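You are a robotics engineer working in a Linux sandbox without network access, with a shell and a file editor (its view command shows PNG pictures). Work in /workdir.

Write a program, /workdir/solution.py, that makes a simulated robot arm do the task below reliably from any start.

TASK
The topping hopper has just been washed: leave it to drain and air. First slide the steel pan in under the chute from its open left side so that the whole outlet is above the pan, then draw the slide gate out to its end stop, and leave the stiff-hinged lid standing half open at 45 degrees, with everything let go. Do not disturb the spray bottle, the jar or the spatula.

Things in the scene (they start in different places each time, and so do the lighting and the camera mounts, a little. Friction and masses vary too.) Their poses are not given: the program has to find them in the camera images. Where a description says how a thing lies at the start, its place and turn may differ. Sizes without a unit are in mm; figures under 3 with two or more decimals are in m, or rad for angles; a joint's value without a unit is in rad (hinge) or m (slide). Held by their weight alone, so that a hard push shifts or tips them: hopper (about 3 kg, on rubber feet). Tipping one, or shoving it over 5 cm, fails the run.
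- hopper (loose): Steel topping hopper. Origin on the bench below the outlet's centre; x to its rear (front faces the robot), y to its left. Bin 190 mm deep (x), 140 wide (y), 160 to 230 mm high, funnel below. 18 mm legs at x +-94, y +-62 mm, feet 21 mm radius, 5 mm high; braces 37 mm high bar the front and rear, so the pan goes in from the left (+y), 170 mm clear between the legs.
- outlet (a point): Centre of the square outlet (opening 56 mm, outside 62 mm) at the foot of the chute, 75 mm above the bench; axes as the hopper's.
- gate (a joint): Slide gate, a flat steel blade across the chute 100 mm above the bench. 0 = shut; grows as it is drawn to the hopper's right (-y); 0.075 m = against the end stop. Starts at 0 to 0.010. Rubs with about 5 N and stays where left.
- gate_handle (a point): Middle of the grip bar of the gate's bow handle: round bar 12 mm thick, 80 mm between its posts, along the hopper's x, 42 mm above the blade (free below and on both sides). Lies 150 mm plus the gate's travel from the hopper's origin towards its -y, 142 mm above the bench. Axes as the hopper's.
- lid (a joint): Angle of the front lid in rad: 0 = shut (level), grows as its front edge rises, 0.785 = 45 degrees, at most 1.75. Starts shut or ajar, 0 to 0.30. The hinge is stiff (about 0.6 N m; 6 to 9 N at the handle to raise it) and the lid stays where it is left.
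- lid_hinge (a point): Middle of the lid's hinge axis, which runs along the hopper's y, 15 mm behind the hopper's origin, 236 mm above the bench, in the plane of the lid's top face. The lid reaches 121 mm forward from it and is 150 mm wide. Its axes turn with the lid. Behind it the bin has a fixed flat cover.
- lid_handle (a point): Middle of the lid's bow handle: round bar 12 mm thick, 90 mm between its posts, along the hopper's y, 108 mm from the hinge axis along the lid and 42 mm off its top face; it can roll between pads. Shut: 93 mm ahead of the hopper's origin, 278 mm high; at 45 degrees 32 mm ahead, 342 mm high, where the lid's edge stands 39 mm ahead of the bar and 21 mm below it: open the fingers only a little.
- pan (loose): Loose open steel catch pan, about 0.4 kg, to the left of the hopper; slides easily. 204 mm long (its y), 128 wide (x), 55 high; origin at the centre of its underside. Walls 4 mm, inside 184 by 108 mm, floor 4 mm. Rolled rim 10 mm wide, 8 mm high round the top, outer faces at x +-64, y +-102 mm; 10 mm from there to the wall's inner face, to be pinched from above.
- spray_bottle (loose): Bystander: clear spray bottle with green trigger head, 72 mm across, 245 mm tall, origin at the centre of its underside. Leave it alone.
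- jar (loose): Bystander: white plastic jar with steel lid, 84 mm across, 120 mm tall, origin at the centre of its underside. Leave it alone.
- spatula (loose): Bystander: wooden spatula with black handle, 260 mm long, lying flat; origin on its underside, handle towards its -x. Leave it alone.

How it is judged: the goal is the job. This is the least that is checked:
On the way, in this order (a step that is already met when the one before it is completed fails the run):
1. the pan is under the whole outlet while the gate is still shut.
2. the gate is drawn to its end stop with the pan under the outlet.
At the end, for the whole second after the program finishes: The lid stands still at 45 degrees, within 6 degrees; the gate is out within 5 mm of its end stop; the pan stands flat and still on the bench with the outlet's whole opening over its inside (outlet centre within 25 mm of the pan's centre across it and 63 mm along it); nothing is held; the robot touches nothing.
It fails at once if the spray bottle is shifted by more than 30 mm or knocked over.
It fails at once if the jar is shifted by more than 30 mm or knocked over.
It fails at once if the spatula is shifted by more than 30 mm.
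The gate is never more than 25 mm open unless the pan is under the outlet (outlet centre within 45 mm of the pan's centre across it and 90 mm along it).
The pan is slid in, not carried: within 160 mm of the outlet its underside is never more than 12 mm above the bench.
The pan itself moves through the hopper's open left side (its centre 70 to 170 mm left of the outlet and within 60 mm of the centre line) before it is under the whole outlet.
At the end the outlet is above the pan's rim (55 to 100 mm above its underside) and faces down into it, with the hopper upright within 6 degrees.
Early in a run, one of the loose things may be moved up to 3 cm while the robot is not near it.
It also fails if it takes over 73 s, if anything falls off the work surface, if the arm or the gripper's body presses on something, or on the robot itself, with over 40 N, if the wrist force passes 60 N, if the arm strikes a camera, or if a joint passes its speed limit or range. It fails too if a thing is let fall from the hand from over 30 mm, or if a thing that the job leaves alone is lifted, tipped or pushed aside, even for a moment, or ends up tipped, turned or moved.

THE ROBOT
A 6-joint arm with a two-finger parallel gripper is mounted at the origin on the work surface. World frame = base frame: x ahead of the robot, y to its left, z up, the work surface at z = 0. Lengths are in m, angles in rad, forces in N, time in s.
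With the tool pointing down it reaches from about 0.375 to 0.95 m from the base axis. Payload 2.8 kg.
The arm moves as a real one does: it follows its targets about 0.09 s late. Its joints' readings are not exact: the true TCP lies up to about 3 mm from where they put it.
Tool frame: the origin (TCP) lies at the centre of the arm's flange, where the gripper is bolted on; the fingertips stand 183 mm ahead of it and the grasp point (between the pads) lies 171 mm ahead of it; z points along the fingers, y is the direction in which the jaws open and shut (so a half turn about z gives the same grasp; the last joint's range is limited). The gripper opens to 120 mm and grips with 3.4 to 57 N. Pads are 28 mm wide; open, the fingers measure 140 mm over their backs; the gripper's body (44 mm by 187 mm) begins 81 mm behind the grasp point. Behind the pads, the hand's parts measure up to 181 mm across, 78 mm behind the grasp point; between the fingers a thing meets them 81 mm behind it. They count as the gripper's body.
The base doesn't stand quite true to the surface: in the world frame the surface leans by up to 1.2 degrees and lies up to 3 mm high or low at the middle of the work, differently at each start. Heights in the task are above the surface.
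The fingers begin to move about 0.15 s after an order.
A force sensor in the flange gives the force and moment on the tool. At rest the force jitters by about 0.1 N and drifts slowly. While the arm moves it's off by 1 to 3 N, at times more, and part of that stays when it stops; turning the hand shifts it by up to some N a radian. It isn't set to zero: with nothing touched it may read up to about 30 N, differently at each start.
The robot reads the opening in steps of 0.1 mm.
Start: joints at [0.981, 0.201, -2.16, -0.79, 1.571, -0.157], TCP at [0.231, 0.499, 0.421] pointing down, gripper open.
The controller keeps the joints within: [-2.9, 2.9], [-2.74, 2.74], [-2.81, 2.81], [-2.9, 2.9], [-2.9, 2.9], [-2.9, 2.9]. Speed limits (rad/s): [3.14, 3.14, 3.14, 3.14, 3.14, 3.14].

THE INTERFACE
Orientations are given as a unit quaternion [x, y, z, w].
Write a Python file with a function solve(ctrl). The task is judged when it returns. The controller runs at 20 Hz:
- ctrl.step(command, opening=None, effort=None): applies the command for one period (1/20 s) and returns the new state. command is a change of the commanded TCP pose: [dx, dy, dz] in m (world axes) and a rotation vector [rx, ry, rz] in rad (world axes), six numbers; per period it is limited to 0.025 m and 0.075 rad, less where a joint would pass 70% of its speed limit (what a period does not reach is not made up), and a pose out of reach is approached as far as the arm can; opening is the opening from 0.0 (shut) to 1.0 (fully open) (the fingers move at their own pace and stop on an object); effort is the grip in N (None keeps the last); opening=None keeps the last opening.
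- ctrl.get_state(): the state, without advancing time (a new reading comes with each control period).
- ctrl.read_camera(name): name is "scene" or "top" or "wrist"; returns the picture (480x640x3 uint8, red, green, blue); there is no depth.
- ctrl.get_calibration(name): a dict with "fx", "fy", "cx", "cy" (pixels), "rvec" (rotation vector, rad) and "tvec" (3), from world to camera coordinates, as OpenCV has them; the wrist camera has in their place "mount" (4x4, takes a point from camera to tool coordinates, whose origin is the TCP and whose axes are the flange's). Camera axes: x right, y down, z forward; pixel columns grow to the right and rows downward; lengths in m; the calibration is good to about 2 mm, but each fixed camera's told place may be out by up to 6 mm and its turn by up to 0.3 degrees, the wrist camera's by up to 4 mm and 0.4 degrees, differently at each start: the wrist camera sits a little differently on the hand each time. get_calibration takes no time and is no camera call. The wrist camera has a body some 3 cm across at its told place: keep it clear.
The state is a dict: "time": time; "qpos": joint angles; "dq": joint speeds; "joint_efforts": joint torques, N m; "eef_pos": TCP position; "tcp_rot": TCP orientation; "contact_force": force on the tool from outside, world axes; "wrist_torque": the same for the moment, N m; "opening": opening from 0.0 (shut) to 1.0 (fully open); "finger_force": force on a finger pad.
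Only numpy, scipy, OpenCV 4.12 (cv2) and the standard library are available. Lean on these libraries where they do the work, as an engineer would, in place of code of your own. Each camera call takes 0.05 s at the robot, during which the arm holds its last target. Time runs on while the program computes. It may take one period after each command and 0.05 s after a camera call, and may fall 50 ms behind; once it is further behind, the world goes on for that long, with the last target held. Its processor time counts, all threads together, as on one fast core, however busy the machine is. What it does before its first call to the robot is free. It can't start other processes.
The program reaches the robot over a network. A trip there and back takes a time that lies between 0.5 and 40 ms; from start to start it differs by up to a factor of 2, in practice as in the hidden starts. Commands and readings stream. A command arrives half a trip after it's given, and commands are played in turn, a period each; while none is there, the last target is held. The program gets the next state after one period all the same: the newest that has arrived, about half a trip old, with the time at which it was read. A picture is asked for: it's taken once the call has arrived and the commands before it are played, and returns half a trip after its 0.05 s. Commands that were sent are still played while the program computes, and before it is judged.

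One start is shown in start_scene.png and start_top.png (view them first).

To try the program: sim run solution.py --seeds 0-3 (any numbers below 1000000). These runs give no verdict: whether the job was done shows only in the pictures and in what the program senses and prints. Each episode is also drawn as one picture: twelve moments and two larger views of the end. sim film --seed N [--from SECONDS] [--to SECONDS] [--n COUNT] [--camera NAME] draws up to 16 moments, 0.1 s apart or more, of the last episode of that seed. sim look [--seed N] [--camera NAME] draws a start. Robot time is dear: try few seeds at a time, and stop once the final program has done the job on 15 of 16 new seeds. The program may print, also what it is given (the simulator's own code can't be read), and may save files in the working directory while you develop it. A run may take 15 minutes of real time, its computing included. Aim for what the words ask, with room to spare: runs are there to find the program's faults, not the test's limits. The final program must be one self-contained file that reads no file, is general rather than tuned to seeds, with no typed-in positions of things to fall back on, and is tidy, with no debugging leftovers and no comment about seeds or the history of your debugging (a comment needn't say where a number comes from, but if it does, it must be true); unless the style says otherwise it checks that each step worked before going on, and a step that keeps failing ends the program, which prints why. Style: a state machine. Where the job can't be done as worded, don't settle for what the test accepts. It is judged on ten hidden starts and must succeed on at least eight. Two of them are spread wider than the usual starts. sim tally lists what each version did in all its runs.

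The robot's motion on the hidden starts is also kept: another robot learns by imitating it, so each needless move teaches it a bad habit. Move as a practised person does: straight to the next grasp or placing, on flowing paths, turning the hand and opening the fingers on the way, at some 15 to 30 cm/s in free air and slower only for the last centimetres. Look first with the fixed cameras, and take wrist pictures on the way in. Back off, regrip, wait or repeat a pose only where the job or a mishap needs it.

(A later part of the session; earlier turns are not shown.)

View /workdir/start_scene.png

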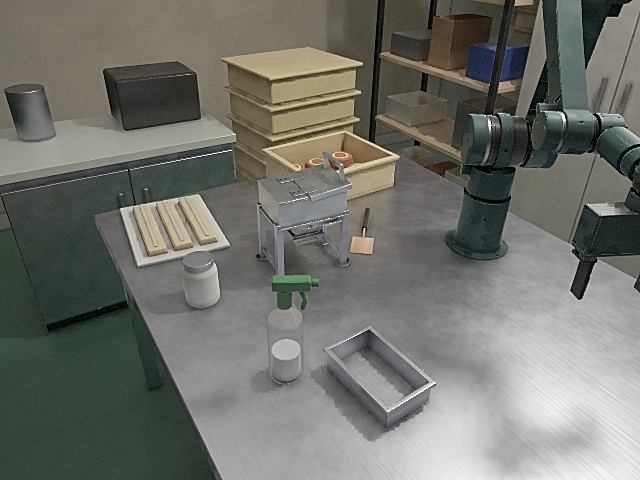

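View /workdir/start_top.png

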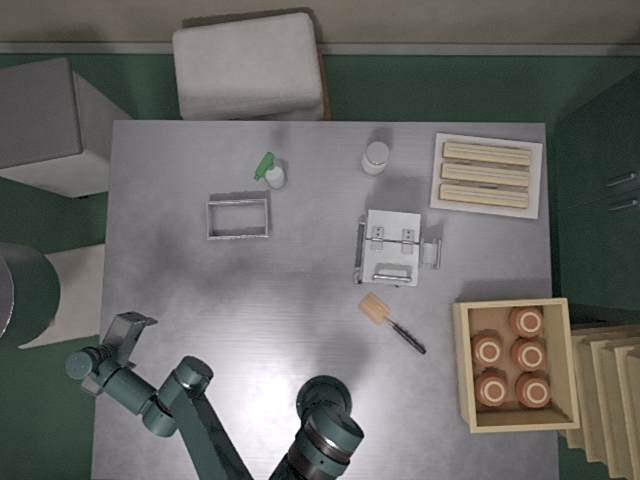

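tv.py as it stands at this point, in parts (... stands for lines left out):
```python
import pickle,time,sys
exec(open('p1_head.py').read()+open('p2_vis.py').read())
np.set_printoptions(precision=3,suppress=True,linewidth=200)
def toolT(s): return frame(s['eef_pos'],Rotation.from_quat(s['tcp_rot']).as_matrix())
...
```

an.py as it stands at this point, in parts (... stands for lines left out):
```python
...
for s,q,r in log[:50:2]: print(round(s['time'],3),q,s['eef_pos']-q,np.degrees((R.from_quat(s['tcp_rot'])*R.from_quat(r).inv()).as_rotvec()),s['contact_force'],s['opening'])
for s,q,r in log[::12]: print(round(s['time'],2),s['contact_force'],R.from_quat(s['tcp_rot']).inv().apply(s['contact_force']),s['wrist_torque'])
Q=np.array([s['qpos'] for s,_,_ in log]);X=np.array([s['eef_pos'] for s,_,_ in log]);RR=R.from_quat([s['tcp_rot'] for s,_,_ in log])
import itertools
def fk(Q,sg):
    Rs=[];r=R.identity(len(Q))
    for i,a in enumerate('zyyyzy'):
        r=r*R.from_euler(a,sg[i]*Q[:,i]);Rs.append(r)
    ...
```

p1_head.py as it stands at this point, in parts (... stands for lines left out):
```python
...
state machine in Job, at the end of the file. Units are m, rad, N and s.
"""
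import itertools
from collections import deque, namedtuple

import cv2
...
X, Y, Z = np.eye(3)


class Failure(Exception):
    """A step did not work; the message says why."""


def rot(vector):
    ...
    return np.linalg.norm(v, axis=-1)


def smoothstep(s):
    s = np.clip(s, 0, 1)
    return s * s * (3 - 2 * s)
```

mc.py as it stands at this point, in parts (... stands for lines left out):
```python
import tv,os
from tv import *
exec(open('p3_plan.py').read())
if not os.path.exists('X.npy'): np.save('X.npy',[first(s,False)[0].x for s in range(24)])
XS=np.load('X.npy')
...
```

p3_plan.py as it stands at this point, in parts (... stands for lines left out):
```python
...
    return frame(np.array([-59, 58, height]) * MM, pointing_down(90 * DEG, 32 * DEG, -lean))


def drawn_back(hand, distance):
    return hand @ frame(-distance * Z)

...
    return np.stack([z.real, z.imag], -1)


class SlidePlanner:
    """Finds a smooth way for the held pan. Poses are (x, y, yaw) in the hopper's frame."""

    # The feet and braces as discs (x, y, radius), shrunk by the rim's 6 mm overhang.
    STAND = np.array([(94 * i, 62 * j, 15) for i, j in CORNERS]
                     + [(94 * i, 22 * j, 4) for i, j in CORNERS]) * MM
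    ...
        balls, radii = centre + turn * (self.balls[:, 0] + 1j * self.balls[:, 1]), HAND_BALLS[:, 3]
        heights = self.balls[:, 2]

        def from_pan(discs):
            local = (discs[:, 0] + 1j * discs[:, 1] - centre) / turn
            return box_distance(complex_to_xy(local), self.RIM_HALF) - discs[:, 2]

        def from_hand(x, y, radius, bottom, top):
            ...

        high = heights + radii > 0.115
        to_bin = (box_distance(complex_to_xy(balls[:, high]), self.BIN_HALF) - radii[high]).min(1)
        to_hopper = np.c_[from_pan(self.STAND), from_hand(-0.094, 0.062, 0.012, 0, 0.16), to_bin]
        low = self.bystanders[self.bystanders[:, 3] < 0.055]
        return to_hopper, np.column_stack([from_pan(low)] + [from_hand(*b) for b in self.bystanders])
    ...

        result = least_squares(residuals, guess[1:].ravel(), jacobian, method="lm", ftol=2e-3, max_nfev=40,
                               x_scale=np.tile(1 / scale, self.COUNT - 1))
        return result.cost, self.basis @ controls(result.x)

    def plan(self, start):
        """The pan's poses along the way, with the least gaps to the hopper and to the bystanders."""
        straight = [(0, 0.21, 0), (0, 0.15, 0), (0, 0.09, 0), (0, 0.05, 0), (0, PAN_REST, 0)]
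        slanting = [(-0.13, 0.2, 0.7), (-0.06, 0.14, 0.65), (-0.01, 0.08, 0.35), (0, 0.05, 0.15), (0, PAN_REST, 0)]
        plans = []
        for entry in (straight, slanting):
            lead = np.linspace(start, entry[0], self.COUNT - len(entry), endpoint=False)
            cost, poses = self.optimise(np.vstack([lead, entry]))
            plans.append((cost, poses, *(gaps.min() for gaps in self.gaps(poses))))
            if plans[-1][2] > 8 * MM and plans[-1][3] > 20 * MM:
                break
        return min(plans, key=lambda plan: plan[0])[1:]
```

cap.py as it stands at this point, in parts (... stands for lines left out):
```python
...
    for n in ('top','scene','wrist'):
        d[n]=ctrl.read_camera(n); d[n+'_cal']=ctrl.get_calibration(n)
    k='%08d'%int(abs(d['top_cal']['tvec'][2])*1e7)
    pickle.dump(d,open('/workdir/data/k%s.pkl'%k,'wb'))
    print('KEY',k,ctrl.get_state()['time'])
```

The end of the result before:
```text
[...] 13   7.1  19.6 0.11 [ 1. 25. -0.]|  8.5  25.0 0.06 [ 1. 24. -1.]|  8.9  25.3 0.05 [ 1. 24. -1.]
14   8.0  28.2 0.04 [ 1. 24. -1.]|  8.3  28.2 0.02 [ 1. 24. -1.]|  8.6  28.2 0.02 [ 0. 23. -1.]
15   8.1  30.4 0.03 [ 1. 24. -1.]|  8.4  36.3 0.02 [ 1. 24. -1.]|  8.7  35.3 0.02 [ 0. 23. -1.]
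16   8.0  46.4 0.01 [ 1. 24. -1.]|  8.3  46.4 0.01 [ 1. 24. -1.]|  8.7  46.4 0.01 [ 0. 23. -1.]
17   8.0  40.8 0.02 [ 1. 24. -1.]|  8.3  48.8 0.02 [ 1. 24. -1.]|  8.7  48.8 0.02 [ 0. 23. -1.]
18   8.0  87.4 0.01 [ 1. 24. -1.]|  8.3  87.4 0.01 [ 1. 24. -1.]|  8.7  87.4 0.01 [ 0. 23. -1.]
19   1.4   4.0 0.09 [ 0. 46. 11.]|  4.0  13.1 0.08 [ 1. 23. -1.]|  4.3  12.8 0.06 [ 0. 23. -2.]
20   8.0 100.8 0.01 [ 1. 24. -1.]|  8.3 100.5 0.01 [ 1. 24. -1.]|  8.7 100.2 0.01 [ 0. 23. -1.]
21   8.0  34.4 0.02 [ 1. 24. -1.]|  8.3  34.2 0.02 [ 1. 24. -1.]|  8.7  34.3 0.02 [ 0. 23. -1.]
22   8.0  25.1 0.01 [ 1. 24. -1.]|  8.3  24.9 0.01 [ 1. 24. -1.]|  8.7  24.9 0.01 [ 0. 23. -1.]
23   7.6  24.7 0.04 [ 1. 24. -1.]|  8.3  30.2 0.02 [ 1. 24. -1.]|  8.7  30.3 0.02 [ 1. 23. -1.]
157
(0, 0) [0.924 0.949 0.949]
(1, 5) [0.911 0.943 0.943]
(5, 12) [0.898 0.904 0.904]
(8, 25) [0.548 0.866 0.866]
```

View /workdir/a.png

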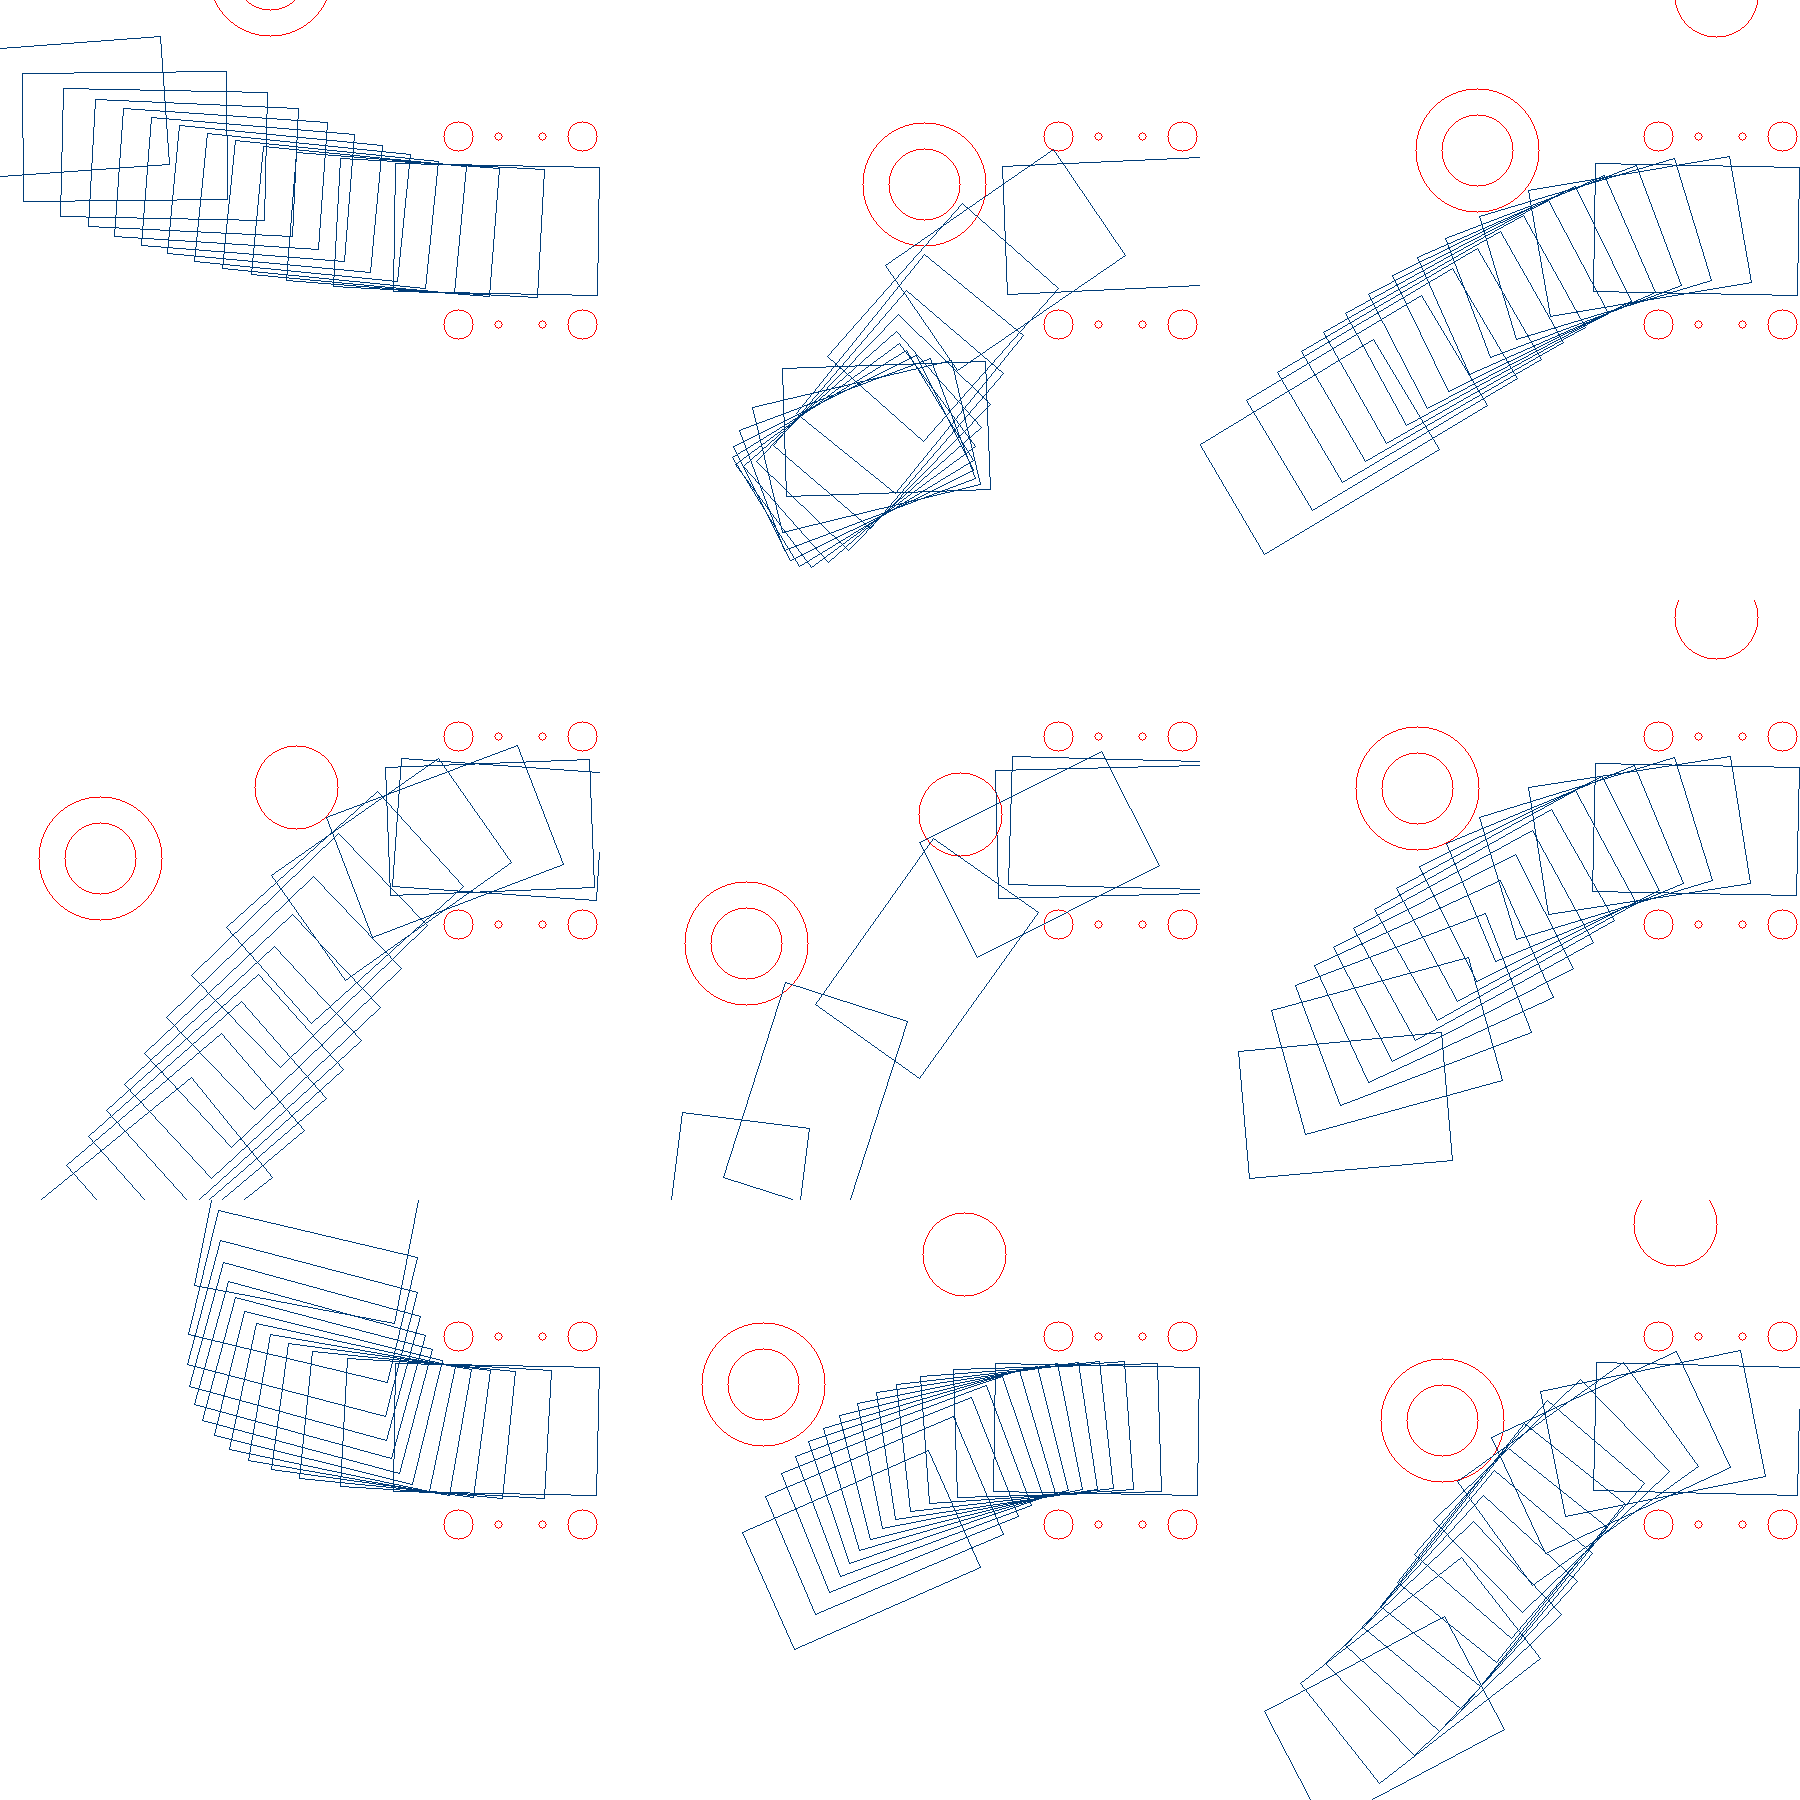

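```bash
cd /workdir; python3 - <<'E'
s=open('p1_head.py').read()
s=s.replace("import itertools\n","import itertools\nimport time\n").replace("deque, namedtuple","Counter, deque, namedtuple")
s=s.replace('''class Failure(Exception):
    """A step did not work; the message says why."""
''','''class Setback(Exception):
    """A step did not work. The job may go on from the state named, if there is one."""

    def __init__(self, reason, resume=None):
        super().__init__(reason)
        self.resume = resume
''')
s=s.replace('''def smoothstep(s):
    s = np.clip(s, 0, 1)
    return s * s * (3 - 2 * s)
''','''def relative(t, other):
    """The other frame as seen from t."""
    return np.linalg.solve(t, other)


def blend(a, b, share):
    turn = rotvec(b[:3, :3] @ a[:3, :3].T)
    return frame(a[:3, 3] + share * (b[:3, 3] - a[:3, 3]), rot(share * turn) @ a[:3, :3])
''')
open('p1_head.py','w').write(s)

s=open('p2_vis.py').read()
s=s.replace("return np.linalg.solve(t, self.camera(view, x))","return relative(t, self.camera(view, x))")
s=s.replace('''        """Likely (x, y, yaw) of a thing within the area, the best first, from its level outlines."""''','''        """Likely (x, y, yaw) of a thing within the area, the best first, from its level outlines."""''')
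s=s.replace("height, cell)\n            for yaw, score","height, cell)\n            yield\n            for yaw, score")
a=s.index('    def locate');b=s.index('    def visible_edges')
s=s[:a]+'''    def best_fit(self, name, views, guesses, enough):
        """Fit a thing from each guess (None: from where it is known to be) and keep the best fit.
        Returns how well that matches; a poor one leaves the state as it was."""
        parts = HOPPER_PARTS if name == "hopper" else (name,)
        start = (self.x, self.cov)
        best = (POOR_FIT, *start)
        for guess in guesses:
            self.x, self.cov = start[0].copy(), start[1].copy()
            if guess is not None:
                self.place(name, guess)
            match = (yield from self.fit(views, parts))[name]
            if match > best[0] + 0.02:
                best = (match, self.x, self.cov)
            if match > enough:
                break
        match, self.x, self.cov = best
        return match > POOR_FIT

    def find(self, name, top, scene):
        """Look for a thing all over the work area. Returns whether it was found."""
        yaws = np.arange(-60, 61, 3) * DEG if name in ("hopper", "pan") else (0.0,)
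        guesses = finish(self.search(name, [top] if name == "hopper" else [top, scene], WORK_AREA, yaws))
        if name == "bottle":
            guesses = [patch.mean(0) for view in (top, scene)
                       for patch in self.coloured_patches(view, *GREEN, 0.22)[:1]] + guesses
        return finish(self.best_fit(name, [top, scene], guesses, GOOD_FIT))

    def find_again(self, name, views):
        """Fit a thing that may have been moved by a few centimetres."""
        pose = self.x[POSE[name]].copy()
        yaws = pose[2] + np.arange(-12, 13, 3) * DEG if len(pose) > 2 else (0.0,)
        area = pose[:2] + np.array([[-0.042], [0.042]])
        guess = (yield from self.search(name, views[:1] if name == "hopper" else views, area, yaws, 3 * MM))[0]
        self.loosen(POSE[name], [3 * MM, 3 * MM, 1 * DEG][:len(pose)])
        elsewhere = norm(guess[:2] - pose[:2]) > 6 * MM
        return (yield from self.best_fit(name, views, [None, guess] if elsewhere else [None], 1.0))

    def find_spatula(self, top):
        """Cover the spatula with discs: its wooden blade, and its handle on the darker side."""
        patches = self.coloured_patches(top, *WOOD, 0.005)
        if not patches:
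            return
        blade = patches[0].mean(0)
        rays = np.arange(0, 360, 4) * DEG
        spots = blade + complex_to_xy(np.exp(1j * rays)[:, None] * np.linspace(0.1, 0.2, 6))
        pixels = project(top, self.camera(top), np.dstack([spots, np.full(spots.shape[:2], 0.01)]))
        shade = cv2.remap(top.gray, np.float32(pixels), None, cv2.INTER_LINEAR, borderMode=cv2.BORDER_REPLICATE)
        self.spatula = [(*blade, 0.055)] + [(*spot, 0.025) for spot in spots[shade.mean(1).argmin(), ::2]]

    def pose_by_hopper(self, pose):
        """A pose (x, y[, yaw]) on the bench, in the hopper's frame."""
        x, y, yaw = self.x[HOPPER]
        return np.r_[rot(-yaw * Z)[:2, :2] @ (pose[:2] - np.array([x, y])), np.subtract(pose[2:], yaw)]

    def bystanders(self):
        """Upright cylinders (x, y, radius, bottom, top) about the things to leave alone."""
        bottle, jar = (self.pose_by_hopper(self.x[POSE[name]]) for name in ("bottle", "jar"))
        return np.array([(*bottle, 0.036, 0, 0.175), (*bottle, 0.062, 0.18, 0.245), (*jar, 0.042, 0, 0.12)]
                        + [(*self.pose_by_hopper(disc[:2]), disc[2], 0, 0.02) for disc in self.spatula])

'''+s[b:]
s=s.replace("        self.placed = set()\n","        self.placed = set()\n        self.spatula = []\n")
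s=s.replace('''    def place(self, name, pose, sigma=6 * MM):
        size = len(self.x[POSE[name]])
''','''    def place(self, name, pose):
        size = len(self.x[POSE[name]])
        sigma = (12 if name == "bottle" else 6) * MM
''')
a=s.index("SURE_FIT, FAIR_FIT");b=s.index("\n",a)
s=s[:a]+"GOOD_FIT, POOR_FIT = 0.48, 0.33     # how well a model's visible edges match the pictures\nGREEN, WOOD = ((55, 40, 60), (69, 255, 255)), ((8, 45, 70), (18, 255, 255))     # HSV ranges"+s[b:]
s=s.replace('''    """What is known of the scene: a state vector x and its covariance."""''','''    """What is known of the scene: a state vector x and its covariance.
    The slow methods are generators, so that their work can be spread over control periods."""''')
s=s.replace('''A generator, so that the work can be spread over
        control periods; it returns, for each part, how well its edges match (0 to 1).''','''Returns how well each part's edges match (0 to 1).''')
open('p2_vis.py','w').write(s)

s=open('p3_plan.py').read()
a=s.index("    # The feet and braces");b=s.index("    BIN_HALF")
s=s[:a]+'''    # Discs (x, y, radius): the feet and braces stop the pan's wall, the legs stop its rim.
    FEET = np.array([(94 * i, 62 * j, 21) for i, j in CORNERS]
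                    + [(94 * i, y, 7) for i in SIDES for y in (-28, 0, 28)]) * MM
    LEGS = np.array([(94 * i, 62, 12) for i in SIDES]) * MM
    WALL_HALF, RIM_HALF = np.array([58, 96]) * MM, np.array([64, 102]) * MM
'''+s[b:]
s=s.replace("def from_pan(discs):","def from_pan(discs, half=self.RIM_HALF):").replace("box_distance(complex_to_xy(local), self.RIM_HALF)","box_distance(complex_to_xy(local), half)")
s=s.replace("np.c_[from_pan(self.STAND), from_hand(-0.094, 0.062, 0.012, 0, 0.16), to_bin]","np.c_[from_pan(self.FEET, self.WALL_HALF), from_pan(self.LEGS),\n                          from_hand(*self.LEGS[0], 0, 0.16), to_bin]")
s=s.replace('''        return result.cost, self.basis @ controls(result.x)
''','''        return spline_basis(self.COUNT, 200) @ controls(result.x)
''')
a=s.index("    def plan(self")
s=s[:a]+'''    def plan(self, start):
        """The roomier of a straight and a slanting way in."""
        straight = [(0, 0.21, 0), (0, 0.15, 0), (0, 0.09, 0), (0, 0.05, 0), (0, PAN_REST, 0)]
        slanting = [(-0.13, 0.2, 0.7), (-0.06, 0.14, 0.65), (-0.01, 0.08, 0.35), (0, 0.05, 0.15), (0, PAN_REST, 0)]
        ways = []
        for entry in (straight, slanting):
            lead = np.linspace(start, entry[0], self.COUNT - len(entry), endpoint=False)
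            poses = self.optimise(np.vstack([lead, entry]))
            to_hopper, to_bystanders = (gaps.min(1) for gaps in self.gaps(poses))
            room = np.minimum(to_hopper, (to_bystanders - 3 * MM) / 2)
            ways.append(Way(poses, to_hopper, room))
            if room.min() > 7 * MM:
                break
        return max(ways, key=lambda way: way.room.min())


'''
s=s.replace("class SlidePlanner:","# For each pose of the pan: the gap to the hopper, and the room, which counts bystanders double.\nWay = namedtuple(\"Way\", \"poses to_hopper room\")\n\n\nclass SlidePlanner:")
s=s.replace("def drawn_back",'''# The hand leans out from the bin at the gate, and turns with the lid so that the bar need not roll.
GATE_GRASP = frame(GATE_BAR, pointing_down(0, sideways=-28 * DEG))
LID_GRASP = frame(LID_BAR, pointing_down(-90 * DEG, forwards=-15 * DEG))

# Control poses, in the hopper's frame, of the swings from one grasp to the next.
OVER_HOPPER = [frame((-0.10, 0.18, 0.29), pointing_down(80 * DEG, 24 * DEG, -10 * DEG)),
               frame((-0.05, 0.07, 0.41), pointing_down(50 * DEG, 6 * DEG)),
               frame((-0.01, -0.16, 0.39), pointing_down(12 * DEG, -16 * DEG))]
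UP_TO_LID = [frame((-0.04, -0.21, 0.35), pointing_down(-40 * DEG, -16 * DEG))]


def drawn_back''')
open('p3_plan.py','w').write(s)
E
cat > p4_job.py <<'E'
# ---------------------------------------------------------------- motion

PERIOD = 0.05
CRUISE, ACCELERATION = 0.28, 0.7
START_TCP = np.array([0.231, 0.499, 0.421])     # the controller's first target, from the robot's data


class Path:
    """Hand poses by distance travelled; the wrist's swing and the hand's turn count as distance."""

    def __init__(self, poses):
        self.poses = poses = np.array(poses)
        turns = Rotation.from_matrix(poses[:, :3, :3])
        flange = poses[:, :3, 3] - turns.apply(GRASP_POINT)
        steps = np.max([norm(np.diff(poses[:, :3, 3], axis=0)), 0.85 * norm(np.diff(flange, axis=0)),
                        0.24 * (turns[1:] * turns[:-1].inv()).magnitude()], axis=0)
        self.along = np.r_[0, np.cumsum(steps + 1e-9)]
        self.length = self.along[-1]

    @classmethod
    def through(cls, controls):
        """A B-spline of the control poses."""
        controls = np.array(controls)
        quats = Rotation.from_matrix(controls[:, :3, :3]).as_quat()
        quats[1:] *= np.cumprod(np.sign((quats[1:] * quats[:-1]).sum(1)))[:, None]
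        basis = spline_basis(len(controls), 160)
        turns = Rotation.from_quat(basis @ quats).as_matrix()
        return cls([frame(*pose) for pose in zip(basis @ controls[:, :3, 3], turns)])

    def at(self, distance):
        index = np.interp(distance, self.along, np.arange(len(self.along)))
        i = min(int(index), len(self.along) - 2)
        return blend(self.poses[i], self.poses[i + 1], index - i)


class Robot:
    """The arm, the hand and their senses. Spare time in each period goes to a background task."""

    def __init__(self, ctrl):
        self.ctrl = ctrl
        self.state = ctrl.get_state()
        self.pose = self.measured()
        if norm(self.state["eef_pos"] - START_TCP) < 12 * MM:       # the idle arm sags below its target
            yaw = np.arctan2(self.pose[1, 0], self.pose[0, 0])
            self.pose = frame(START_TCP, pointing_down(yaw)) @ frame(GRASP_POINT)
        self.fingers = (None, None)
        self.touching = False
        self.speed = 0.0
        self.task = self.result = None
        self.force, self.drift = np.zeros(3), np.zeros(3)
        self.moments = np.diag([0.01] * 3 + [0.3] * 3), np.zeros(6)
        self.bias = np.r_[self.state["contact_force"], np.zeros(3)]
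        self.anchor = self.anchor_goal = np.eye(4)
        self.give, self.stop_short = np.zeros(3), 0.0

    @staticmethod
    def tool_of(state):
        return frame(state["eef_pos"], Rotation.from_quat(state["tcp_rot"]).as_matrix())

    def measured(self):
        return self.tool_of(self.state) @ frame(GRASP_POINT)

    @property
    def gap(self):
        return self.state["opening"] * MAX_GAP

    def set_fingers(self, gap, effort=None):
        self.fingers = (gap / MAX_GAP, effort)

    def picture(self, name):
        before = self.ctrl.get_state()
        rgb = self.ctrl.read_camera(name)
        self.state = self.ctrl.get_state()
        if name != "wrist":
            return make_view(name, rgb, self.ctrl.get_calibration(name))
        # The picture is taken about 0.03 s before the reading that follows it.
        share = min(1.0, 0.03 / max(self.state["time"] - before["time"], 1e-3))
        tool = blend(self.tool_of(self.state), self.tool_of(before), share)
        return make_view(name, rgb, self.ctrl.get_calibration(name), tool, self.gap, self.speed)

    def step(self, pose):
        old, new = (p @ frame(-GRASP_POINT) for p in (self.pose, pose))
        shift, turn = new[:3, 3] - old[:3, 3], rotvec(new[:3, :3] @ old[:3, :3].T)
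        share = 1 / max(1.0, norm(shift) / 0.024, norm(turn) / 0.072)
        self.state = self.ctrl.step(share * np.r_[shift, turn], *self.fingers)
        deadline = time.process_time() + 0.028
        self.pose = blend(old, new, share) @ frame(GRASP_POINT)
        self.feel()
        while self.task is not None and time.process_time() < deadline:
            try:
                next(self.task)
            except StopIteration as stop:
                self.task, self.result = None, stop.value

    def feel(self):
        """The force on the hand, less a bias learnt in free air: a fixed part and one that turns."""
        reading = self.state["contact_force"]
        terms = np.c_[np.eye(3), self.tool_of(self.state)[:3, :3]]
        self.force = reading - terms @ self.bias - self.drift
        if not self.touching and norm(self.force) < 5:
            expected = terms @ self.bias + self.drift + 0.3 * self.force
            self.moments = self.moments[0] + terms.T @ terms, self.moments[1] + terms.T @ reading
            self.bias = np.linalg.solve(*self.moments)
            self.drift = expected - terms @ self.bias

    def wait(self, done, seconds):
        for _ in range(round(seconds / PERIOD)):
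            if done():
                return True
            self.step(self.pose)
        return done()

    def follow(self, path, limit, anchor):
        """Run along a path given in the anchor's frame, at no more than the speeds in limit, and
        yield the distance covered after each period. The caller may meanwhile set anchor_goal (a
        better estimate, blended in), give (an offset) and stop_short (of the end, to wait there)."""
        limit = np.broadcast_to(limit, path.along.shape) ** 2 + ACCELERATION * path.along
        limit = np.sqrt(np.minimum.accumulate(limit[::-1])[::-1] - ACCELERATION * path.along)
        self.anchor = self.anchor_goal = anchor
        self.give, self.stop_short, self.speed = np.zeros(3), 0.0, 0.0
        covered = 0.0
        yield covered
        while covered < path.length - 1e-6:
            ahead = max(path.length - self.stop_short - covered, 0.0)
            self.speed = min(self.speed + ACCELERATION * PERIOD, np.interp(covered, path.along, limit),
                             np.sqrt(ACCELERATION * ahead), ahead / PERIOD)
            covered += self.speed * PERIOD
            self.anchor = blend(self.anchor, self.anchor_goal, min(0.4, 4 * MM / (self.anchor_lag() + 1e-9)))
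            self.step(frame(self.give) @ self.anchor @ path.at(covered))
            yield covered
        self.speed = 0.0

    def anchor_lag(self):
        """How far the hand has yet to shift for the better estimate of the anchor."""
        return norm(apply(self.anchor_goal @ np.linalg.inv(self.anchor), self.pose[:3, 3]) - self.pose[:3, 3])

    def comply(self, direction, wanted, slack, most):
        """Give way along a direction until the force there is within slack of the wanted one."""
        error = self.force @ direction - wanted
        self.give = self.give + direction * 0.06 * MM * np.clip(error - np.clip(error, -slack, slack), -8, 8)
        self.give *= min(1.0, most / (norm(self.give) + 1e-9))

    def halt(self):
        """Stop where the hand now is, which takes off the push that the arm's lag would add."""
        self.speed = 0.0
        self.step(self.measured())

    def go(self, controls, speed):
        for _ in self.follow(Path.through([self.pose] + controls), speed, np.eye(4)):
            pass


# ---------------------------------------------------------------- the job

GATE_STOP, LID_GOAL = 75 * MM, 45 * DEG
RIM_WIDTH, BAR_WIDTH = 10 * MM, 12 * MM


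class Job:
    """The state machine. Each state is a method that returns the next state or raises a Setback."""

    TRIES = 3

    def __init__(self, ctrl):
        self.robot, self.world = Robot(ctrl), World()
        self.pan_grasp = self.way = None
        self.last_grasp = None

    def run(self):
        state, setbacks = self.survey, Counter()
        while state is not None:
            try:
                state = state()
            except Setback as setback:
                print(f"{self.robot.state['time']:.1f} s, {state.__name__}: {setback}")
                setbacks[state] += 1
                if self.robot.task is not None:
                    finish(self.robot.task)
                    self.robot.task = None
                if setback.resume is None or setbacks[state] >= self.TRIES:
                    self.let_go()
                    print(f"Stopped, the job is not done: {setback}")
                    return
                state = setback.resume

    # ---- states

    def survey(self):
        """Find everything with the fixed cameras and choose how to hold the pan."""
        robot, world = self.robot, self.world
        top, scene, wrist = (robot.picture(name) for name in ("top", "scene", "wrist"))
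        for name in POSE:
            if not world.find(name, top, scene):
                raise Setback(f"the {name} is not to be seen", self.survey)
        world.find_spatula(top)
        finish(world.fit([wrist], ["hand"]))
        self.pan_grasp = pan_grasp(LEAN)
        self.plan_way(self.pan_grasp)
        return self.grasp_pan

    def grasp_pan(self):
        robot, world = self.robot, self.world
        self.let_go()
        self.reach("pan", self.pan_grasp, [], 38 * MM, self.grasp_pan, lambda view: world.find_again("pan", [view]))
        self.start_closing(25)
        self.look_around()
        self.finish_closing(RIM_WIDTH, self.grasp_pan)
        world.loosen(PAN, [4 * MM, 2 * MM, 2 * DEG])
        finish(world.best_fit("pan", [robot.picture("wrist")], [None], 1.0))
        return self.slide_pan

    def slide_pan(self):
        robot, world = self.robot, self.world
        in_hand = relative(world.frame("pan"), robot.pose)
        way = self.plan_way(in_hand)
        planned, bystanders = world.frame("hopper"), world.bystanders()
        path = Path([frame((x, y, 0), rot(yaw * Z)) @ in_hand for x, y, yaw in way.poses])
        limit = np.minimum(np.interp(way.to_hopper, [0.015, 0.05], [0.11, 0.2]),
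                           np.interp(way.room, [0.002, 0.008, 0.02], [0.04, 0.11, 0.2]))
        entrance = path.along[np.argmax(way.to_hopper < 0.022)]
        look_due = entrance > 0.1
        for covered in robot.follow(path, limit, planned):
            robot.comply(Z, 1.5, 1.0, 6 * MM)
            if look_due and covered > entrance - 0.09:
                robot.task, look_due = self.refresh([robot.picture("scene")]), False
                robot.stop_short = path.length - entrance
            if robot.stop_short and robot.task is None:
                robot.anchor_goal, robot.stop_short = world.frame("hopper"), 0.0
                if max(robot.anchor_lag(), np.abs(world.bystanders() - bystanders).max()) > 8 * MM:
                    self.note_pan(in_hand)
                    return self.slide_pan
            if norm(robot.force[:2]) > 11:
                robot.halt()
                robot.go([robot.anchor @ path.at(covered - 0.025)], 0.06)
                self.note_pan(in_hand)
                self.look_around()
                finish(self.inspect(robot.picture("wrist"), ("pan", "hopper")))
                raise Setback("the pan ran into something", self.slide_pan)
        self.note_pan(in_hand)
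        return self.grasp_gate

    def grasp_gate(self):
        self.reach("gate", frame(-1 * MM * Y) @ GATE_GRASP, OVER_HOPPER * (self.last_grasp == "pan"), 38 * MM,
                   self.grasp_gate, lambda view: self.inspect(view, HOPPER_PARTS))
        self.start_closing(25)
        self.finish_closing(BAR_WIDTH, self.grasp_gate)
        return self.draw_gate

    def draw_gate(self):
        """Draw briskly, then feel for the end stop: a hard pull would tip the hopper."""
        robot, world = self.robot, self.world
        hopper = world.frame("hopper")
        start, outwards = relative(hopper, robot.pose), -hopper[:3, 1]
        opened = GATE_BAR[1] - start[1, 3]
        path = Path([frame(-d * Y) @ start for d in np.linspace(0, GATE_STOP + 7 * MM - opened, 80)])
        limit = np.where(opened + path.along < GATE_STOP - 4 * MM, 0.1, 0.012)
        pulls = deque(maxlen=12)
        for covered in robot.follow(path, limit, hopper):
            pull = -robot.force @ outwards
            pulls.append(pull)
            if pull > 14 or (opened + covered > GATE_STOP - 5 * MM and pull > np.median(pulls) + 3):
                break
        robot.halt()
        opened = GATE_BAR[1] - relative(hopper, robot.pose)[1, 3]
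        world.set(GATE, opened, 4 * MM)
        if opened < GATE_STOP - 6 * MM:
            raise Setback(f"the gate stuck at {opened / MM:.0f} mm", self.grasp_gate)
        return self.grasp_lid

    def grasp_lid(self):
        self.reach("lid", LID_GRASP, UP_TO_LID * (self.last_grasp == "gate"), 34 * MM,
                   self.grasp_lid, lambda view: self.inspect(view, HOPPER_PARTS))
        self.start_closing(35)
        self.finish_closing(BAR_WIDTH, self.grasp_lid)
        return self.raise_lid

    def raise_lid(self):
        """Swing the bar about the hinge, giving way to any force along the radius."""
        robot, world = self.robot, self.world
        hinge = world.frame("hopper") @ frame(LID_HINGE)
        start = relative(hinge, robot.pose)
        path = Path([frame(rotation=rot(a * Y)) @ start for a in np.linspace(0, LID_GOAL - world.x[LID], 40)])
        for _ in robot.follow(path, 0.15, hinge):
            radius = robot.pose[:3, 3] - hinge[:3, 3]
            robot.comply(radius / norm(radius), 0.0, 2.0, 6 * MM)
            if norm(robot.force) > 25:
                robot.halt()
                break
        swing = rotvec(relative(hinge, robot.pose)[:3, :3] @ start[:3, :3].T)[1]
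        world.set(LID, world.x[LID] + swing, 4 * DEG)
        return self.check_all

    def check_all(self):
        robot, world = self.robot, self.world
        self.let_go()
        robot.wait(lambda: False, 0.1)
        seen = finish(self.inspect(robot.picture("wrist"), HOPPER_PARTS))
        if not seen or abs(world.x[LID] - LID_GOAL) > 3 * DEG:
            raise Setback(f"the lid stands at {world.x[LID] / DEG:.0f} degrees", self.grasp_lid)
        x, y, _ = world.pose_by_hopper(world.x[PAN]) / MM
        print(f"Done: pan {x:.0f} mm across and {y:.0f} mm along from the outlet, "
              f"gate at {world.x[GATE] / MM:.1f} mm, lid at {world.x[LID] / DEG:.1f} degrees.")

    # ---- looking

    def refresh(self, views):
        for name in ("hopper", "bottle", "jar"):
            yield from self.world.find_again(name, views)

    def look_around(self):
        top, scene = self.robot.picture("top"), self.robot.picture("scene")
        finish(self.refresh([top, scene]))
        self.world.find_spatula(top)

    def inspect(self, view, parts):
        """Refine the parts from a wrist picture. Returns whether they were recognised."""
        world = self.world
        before = world.x.copy(), world.cov.copy()
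        world.loosen(HOPPER, [2.5 * MM, 2.5 * MM, 0.5 * DEG])
        world.loosen([BENCH.start, LID, GATE], [1.5 * MM, 2 * DEG, 2 * MM])
        matches = yield from world.fit([view], parts)
        if max(matches.values()) < POOR_FIT:
            world.x, world.cov = before
        return max(matches.values()) >= POOR_FIT

    def check_pan(self, view):
        seen = yield from self.inspect(view, ("pan", "hopper"))
        x, y, _ = self.world.pose_by_hopper(self.world.x[PAN])
        if not seen or abs(x) > 17 * MM or abs(y) > 50 * MM:
            return Setback("the pan is not under the whole outlet", self.grasp_pan)

    def check_gate(self, view):
        seen = yield from self.inspect(view, HOPPER_PARTS)
        if not seen or self.world.x[GATE] < GATE_STOP - 3.5 * MM:
            return Setback(f"the gate is only {self.world.x[GATE] / MM:.0f} mm out", self.grasp_gate)

    def plan_way(self, in_hand):
        world = self.world
        way = SlidePlanner(world.bystanders(), in_hand).plan(world.pose_by_hopper(world.x[PAN]))
        if way.room.min() < 0:
            raise Setback("the pan cannot reach the hopper's open side without disturbing something")
        return way

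    def note_pan(self, in_hand):
        pan = self.robot.pose @ np.linalg.inv(in_hand)
        self.world.set(PAN, [pan[0, 3], pan[1, 3], np.arctan2(pan[1, 0], pan[0, 0])], [4 * MM, 4 * MM, 2 * DEG])

    # ---- moving

    def reach(self, part, grasp, vias, gap, retry, study):
        """One sweep from the last grasp to the next. Wrist pictures on the way out check the last
        step's work, and those on the way in correct the aim."""
        robot, world = self.robot, self.world
        check = {("pan", "gate"): self.check_pan, ("gate", "lid"): self.check_gate}.get((self.last_grasp, part))
        way_out = [drawn_back(robot.pose, d) for d in (0.03, 0.08)] if self.open_fingers() else []
        anchor = world.frame(part)
        lead = [robot.pose] + way_out + [world.frame("hopper") @ via for via in vias]
        path = Path.through([relative(anchor, pose) for pose in lead]
                            + [drawn_back(grasp, d) for d in (0.13, 0.07, 0.03, 0)])
        limit = np.interp(path.length - path.along, [0.01, 0.04, 0.1, 0.2], [0.05, 0.09, 0.16, CRUISE])
        looks = deque([(0.06, check)] * bool(check) + [(path.length - d, study) for d in (0.17, 0.09)])
        pending = None
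        for covered in robot.follow(path, limit, anchor):
            if covered > 0.05 or not way_out:
                robot.set_fingers(gap)
            if pending is not None and robot.task is None:
                if pending is check and robot.result is not None:
                    self.last_grasp = None
                    raise robot.result
                if pending is study and not looks and not robot.result:
                    self.look_around()
                    raise Setback(f"the wrist camera does not find the {part}", retry)
                if pending is study:
                    robot.anchor_goal = world.frame(part)
                pending = None
            if looks and pending is None and covered >= looks[0][0]:
                pending = looks.popleft()[1]
                robot.task = pending(robot.picture("wrist"))
            aimed = not looks and pending is None and robot.anchor_lag() < 4 * MM
            robot.stop_short = 0.0 if aimed else 0.03
            if norm(robot.force) > 12 and covered > 0.02:
                robot.halt()
                robot.go([robot.anchor @ path.at(covered - 0.05)], 0.1)
                self.look_around()
                raise Setback(f"the hand touched something on its way to the {part}", retry)
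        self.last_grasp = part

    def start_closing(self, effort):
        self.robot.set_fingers(0.0, effort)
        for _ in range(3):
            self.robot.step(self.robot.pose)
        self.robot.touching = True

    def finish_closing(self, width, retry):
        robot = self.robot
        robot.step(robot.pose)
        robot.wait(lambda: robot.state["finger_force"] > 0.6 * robot.fingers[1], 1.0)
        if abs(robot.gap - width) > 5 * MM:
            raise Setback(f"the fingers closed to {robot.gap / MM:.0f} mm, not on the {self.last_grasp}", retry)

    def open_fingers(self):
        """Open a little if something is held. Returns whether something was."""
        robot = self.robot
        if not robot.touching:
            return False
        robot.set_fingers(26 * MM)
        robot.wait(lambda: robot.gap > 19 * MM, 1.0)
        robot.touching = False
        return True

    def let_go(self):
        if self.open_fingers():
            self.robot.go([drawn_back(self.robot.pose, 0.07)], 0.2)


LEAN = 18 * DEG


def solve(ctrl):
    Job(ctrl).run()
E
cat > build.sh <<'E'
cat p1_head.py p2_vis.py p3_plan.py p4_job.py > solution.py
cat solution.py devtail.py > dev.py
E
cat > devtail.py <<'E'


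import pickle as _pk
class _Proxy:
    def __init__(s,c): s.c=c;s.log=[];s.pics=[];s.job=None;s.name=''
    def get_state(s): return s.c.get_state()
    def get_calibration(s,n): return s.c.get_calibration(n)
    def read_camera(s,n): return s.c.read_camera(n)
    def step(s,*a):
        st=s.c.step(*a); r=s.job.robot
        s.log.append(dict(st=st,name=s.name,pose=r.pose.copy(),force=r.force.copy(),give=r.give.copy(),speed=r.speed,cmd=a[0])); return st
def solve(ctrl):
    np.set_printoptions(precision=1,suppress=True,linewidth=200)
    p=_Proxy(ctrl); j=p.job=Job(p); fits=[]
    def wrap(n):
        f=getattr(j,n)
        def g():
            p.name=n; w=j.world
            print('  %5.2f %-10s'%(ctrl.get_state()['time'],n),'hop',w.x[3:5]*1e3,'%.1f z%.1f'%(w.x[5]/DEG,w.frame('hopper')[2,3]*1e3),'lid %.1f gate %.1f'%(w.x[6]/DEG,w.x[7]*1e3),'pan',w.pose_by_hopper(w.x[PAN])*[1e3,1e3,1/DEG],'by',w.bystanders()[[0,2],:2].ravel()*1e3,'gap %.1f'%(j.robot.gap*1e3))
            return f()
        g.__name__=n; setattr(j,n,g)
    for n in ('survey','grasp_pan','slide_pan','grasp_gate','draw_gate','grasp_lid','raise_lid','check_all','make_room'):
        if hasattr(j,n): wrap(n)
    of=j.world.fit
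    def fit(views,parts):
        x0=j.world.x.copy();c0=j.world.cov.copy(); r=yield from of(views,parts)
        for v in views:
            if not any(v is u for u in p.pics): p.pics.append(v)
        fits.append(dict(t=j.robot.state['time'],name=p.name,views=[[v is u for u in p.pics].index(True) for v in views],r=r,x0=x0,c0=c0,x=j.world.x.copy())); return r
    j.world.fit=fit
    k='%08d'%int(abs(ctrl.get_calibration('top')['tvec'][2])*1e7)
    try: j.run()
    finally:
        _pk.dump((p.log,[tuple(v._replace(gray=None)) for v in p.pics],fits),open('/workdir/data/k%s.pkl'%k,'wb')); print('KEY',k)
E
sh build.sh
cat > ik.py <<'E'
from solution import *
import solution as S
np.set_printoptions(precision=2,suppress=True,linewidth=200)
C=np.array([[0,-1,0],[0,0,-1],[1,0,0.]])
def fk(q):
    r=np.eye(3);Rs=[]
    for a,s,v in zip((Z,Y,Y,Y,Z,Y),(1,1,-1,1,1,-1),q): r=r@rot(a*s*v);Rs.append(r)
    return frame(.3299*Z+Rs[0]@Y*.0862+Rs[1]@Z*.4193+Rs[2]@Z*.369+Rs[3]@Z*.2-Rs[4]@Y*.0574,r@C)
def ik(T,q):
    def e(q): F=fk(q);return np.r_[F[:3,3]-T[:3,3],.3*rotvec(F[:3,:3]@T[:3,:3].T)]
    r=least_squares(e,q,method='lm');return r.x,norm(r.fun)
if __name__=='__main__':
  XS=np.load('X.npy');XS=np.vstack([XS,XS[4],XS[15],XS[1]]);XS[24,3]-=.05;XS[25,3]-=.05;XS[26,3]+=.05;XS[24,8:10]=.33,.25
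  for s,x in enumerate(XS):
    w=World();w.x=x.copy();q=np.array([0.981,0.201,-2.16,-0.79,1.571,-0.157]);g=pan_grasp(LEAN)
    H=w.frame('hopper');way=SlidePlanner(w.bystanders(),g).plan(w.pose_by_hopper(w.x[PAN]))
    def rp(p0,out,vias,G): return Path.through([p0]+[drawn_back(p0,d) for d in (.03,.08)]*out+[H@v for v in vias]+[drawn_back(G,d) for d in(.13,.07,.03,0)])
    a=rp(fk(q)@frame(GRASP_POINT),0,[],w.frame('pan')@g)
    b=Path([H@frame((x_,y,0),rot(yaw*Z))@g for x_,y,yaw in way.poses])
    c=rp(b.poses[-1],1,OVER_HOPPER,w.frame('gate')@GATE_GRASP);w.x[GATE]=.075
    d=rp(w.frame('gate')@GATE_GRASP,1,UP_TO_LID,w.frame('lid')@LID_GRASP);lid0=w.frame('lid');w.x[LID]=.785
    e=Path.through([w.frame('lid')@LID_GRASP,drawn_back(w.frame('lid')@LID_GRASP,.07)])
    Q=[];err=0;o=[]
    for P in(a,b,c,d,e):
        ds=np.linspace(0,P.length,30);qq=[]
        for t in ds: q,er=ik(P.at(t)@frame(-GRASP_POINT),q);qq.append(q);err=max(err,er)
        Q+=qq;o.append(np.abs(np.diff(qq,axis=0)).max()/ds[1]*.28)
    Q=np.array(Q);cl=[]
    for P in(a,c,d):
        m=[1,1]
        for t in np.linspace(0,P.length-(.05 if P is d else 0),80):
            T=P.at(t);B=apply(relative(H,T),HAND_BALLS[:,:3]);L=apply(relative(lid0,T),HAND_BALLS[:,:3]);r=HAND_BALLS[:,3]
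            bx=lambda p,lo,hi:(box_distance(p-(np.array(lo)+hi)/2e3,(np.array(hi)-lo)/2e3)-r).min()
            m[0]=min(m[0],bx(B,(-100,-73,150),(100,73,238)),bx(B,(-75,-90,120),(75,90,158)),bx(L,(-121,-75,-12),(0,75,0)),bx(L,(-114,-54,0),(-102,54,48)))
            for by in w.bystanders(): m[1]=min(m[1],(np.hypot(np.maximum(norm(B[:,:2]-by[:2])-by[2],0),np.maximum(np.abs(B[:,2]-(by[3]+by[4])/2)-(by[4]-by[3])/2,0))-r).min())
        cl+=m
    print(s,'room %.1f'%(way.room.min()*1e3),'err %.3f q3 %.2f q5 %.2f %.2f q6 %.2f %.2f'%(err,Q[:,2].min(),Q[:,4].min(),Q[:,4].max(),Q[:,5].min(),Q[:,5].max()),'qd',np.array(o[:4]),'len',np.array([P.length for P in(a,b,c,d)]),'clear',(np.array(cl)*1e3).round())
E
export OPENBLAS_NUM_THREADS=1; python3 ik.py
```

```text
0 room 8.3 err 0.000 q3 -2.73 q5 0.94 1.89 q6 -1.67 1.21 qd [0.8  1.35 2.52 1.62] len [0.38 0.45 0.91 0.55] clear [410. 261.  11. 204.  30. 275.]
1 room -5.1 err 0.000 q3 -2.35 q5 0.95 2.01 q6 -1.89 1.52 qd [1.   2.16 1.24 1.63] len [0.38 0.48 0.91 0.55] clear [258. 212.   3.   2.  30. 153.]
2 room 8.2 err 0.000 q3 -2.47 q5 0.95 1.95 q6 -1.48 1.34 qd [0.79 1.44 1.6  1.61] len [0.37 0.36 0.91 0.55] clear [341. 261.  11. 114.  30. 194.]
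3 room 8.3 err 0.000 q3 -2.33 q5 0.94 1.99 q6 -1.31 1.44 qd [0.93 1.18 1.28 1.71] len [0.26 0.45 0.91 0.55] clear [399. 374.  11. 102.  30. 278.]
4 room 8.3 err 0.000 q3 -2.58 q5 0.94 1.94 q6 -1.32 1.40 qd [0.8  1.11 1.73 1.83] len [0.36 0.44 0.91 0.55] clear [422. 304.  11. 227.  30. 314.]
5 room 8.3 err 0.000 q3 -2.31 q5 0.94 1.99 q6 -1.37 1.46 qd [0.77 1.2  1.16 1.56] len [0.41 0.51 0.91 0.56] clear [482. 258.  11.  86.  30. 302.]
6 room 8.2 err 0.000 q3 -2.52 q5 0.94 1.94 q6 -1.37 1.39 qd [0.83 1.24 1.62 1.75] len [0.38 0.31 0.91 0.55] clear [286. 234.  11. 188.  30. 309.]
7 room 8.3 err 0.000 q3 -2.27 q5 0.94 2.02 q6 -1.18 1.65 qd [0.88 0.87 1.03 1.82] len [0.31 0.42 0.91 0.55] clear [386. 348.  11.  39.  30. 232.]
8 room 8.3 err 0.000 q3 -2.39 q5 0.93 2.01 q6 -1.17 1.56 qd [0.87 1.03 1.06 1.71] len [0.36 0.39 0.91 0.56] clear [351. 225.  11.  78.  30. 276.]
9 room 8.2 err 0.000 q3 -2.47 q5 0.94 1.97 q6 -1.31 1.44 qd [0.87 0.68 1.36 1.63] len [0.39 0.31 0.91 0.56] clear [293. 235.  11. 131.  30. 296.]
10 room -0.8 err 0.000 q3 -2.37 q5 0.94 2.02 q6 -1.79 1.57 qd [1.14 1.56 0.92 1.65] len [0.32 0.58 0.91 0.55] clear [449. 323.  11.  45.  30. 294.]
11 room -27.2 err 0.000 q3 -2.16 q5 0.93 2.05 q6 -1.66 1.86 qd [0.93 1.83 0.85 1.67] len [0.29 0.79 0.91 0.55] clear [526. 355.   1.   9.  30. 259.]
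12 room 8.2 err 0.000 q3 -2.42 q5 0.92 1.95 q6 -1.50 1.36 qd [0.81 1.93 1.54 1.69] len [0.45 0.25 0.91 0.55] clear [215. 124.  11. 103.  30. 130.]
13 room 8.4 err 0.000 q3 -2.19 q5 0.95 2.05 q6 -1.11 1.83 qd [1.04 1.26 0.95 1.75] len [0.36 0.45 0.91 0.55] clear [412. 296.  11.  46.  30. 249.]
14 room 8.2 err 0.000 q3 -2.84 q5 0.93 1.85 q6 -1.88 1.13 qd [0.9  2.17 3.37 1.46] len [0.46 0.35 0.91 0.55] clear [198. 136.  11. 138.  30. 152.]
15 room 8.3 err 0.000 q3 -2.43 q5 0.95 2.04 q6 -0.85 1.80 qd [0.97 0.51 1.16 1.92] len [0.42 0.26 0.91 0.55] clear [224. 136.  11.  86.  30. 315.]
16 room 8.3 err 0.000 q3 -2.51 q5 0.93 1.92 q6 -1.68 1.25 qd [1.02 0.59 1.82 1.47] len [0.43 0.38 0.91 0.56] clear [363. 167.  11. 163.  30. 370.]
17 room 8.3 err 0.000 q3 -2.49 q5 0.95 1.93 q6 -1.68 1.24 qd [1.22 1.09 1.79 1.57] len [0.36 0.39 0.91 0.55] clear [356. 189.  11. 126.  30. 261.]
18 room 8.2 err 0.000 q3 -2.59 q5 0.94 1.93 q6 -1.60 1.27 qd [0.92 1.06 1.94 1.61] len [0.35 0.36 0.91 0.55] clear [346. 182.  11. 168.  30. 213.]
19 room 4.3 err 0.000 q3 -2.32 q5 0.93 2.05 q6 -1.43 1.91 qd [0.82 1.53 1.   1.79] len [0.3  0.48 0.91 0.55] clear [385. 302.  11.   9.  30. 234.]
20 room 8.3 err 0.000 q3 -2.64 q5 0.93 1.89 q6 -1.74 1.22 qd [1.06 0.93 2.23 1.61] len [0.32 0.39 0.91 0.55] clear [370. 353.  11. 154.  30. 181.]
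21 room 8.3 err 0.000 q3 -2.26 q5 0.93 1.95 q6 -1.50 1.38 qd [0.8  1.35 1.36 1.65] len [0.41 0.43 0.91 0.55] clear [400. 166.  11. 119.  30. 321.]
22 room 8.3 err 0.000 q3 -2.52 q5 0.94 1.92 q6 -1.54 1.32 qd [0.83 0.9  1.73 1.53] len [0.4  0.38 0.91 0.56] clear [354. 204.  11. 123.  30. 302.]
23 room 8.2 err 0.000 q3 -2.36 q5 0.92 1.93 q6 -1.69 1.28 qd [0.77 1.76 1.58 1.57] len [0.39 0.42 0.91 0.55] clear [388. 211.  11.  61.  30.  64.]
24 room 8.3 err 0.000 q3 -2.70 q5 0.94 1.92 q6 -1.30 1.38 qd [1.12 1.62 2.13 1.91] len [0.28 0.34 0.91 0.55] clear [304. 393.  11. 274.  30. 358.]
25 room 8.3 err 0.000 q3 -2.53 q5 0.96 2.02 q6 -0.76 1.76 qd [0.97 0.71 1.3  2.04] len [0.42 0.26 0.91 0.55] clear [230. 136.  11. 136.  30. 352.]
26 room -20.2 err 0.000 q3 -2.59 q5 0.95 2.02 q6 -2.20 1.53 qd [1.   2.89 1.75 1.59] len [0.38 0.85 0.92 0.55] clear [282. 212.   9. -10.  30. 105.]
```

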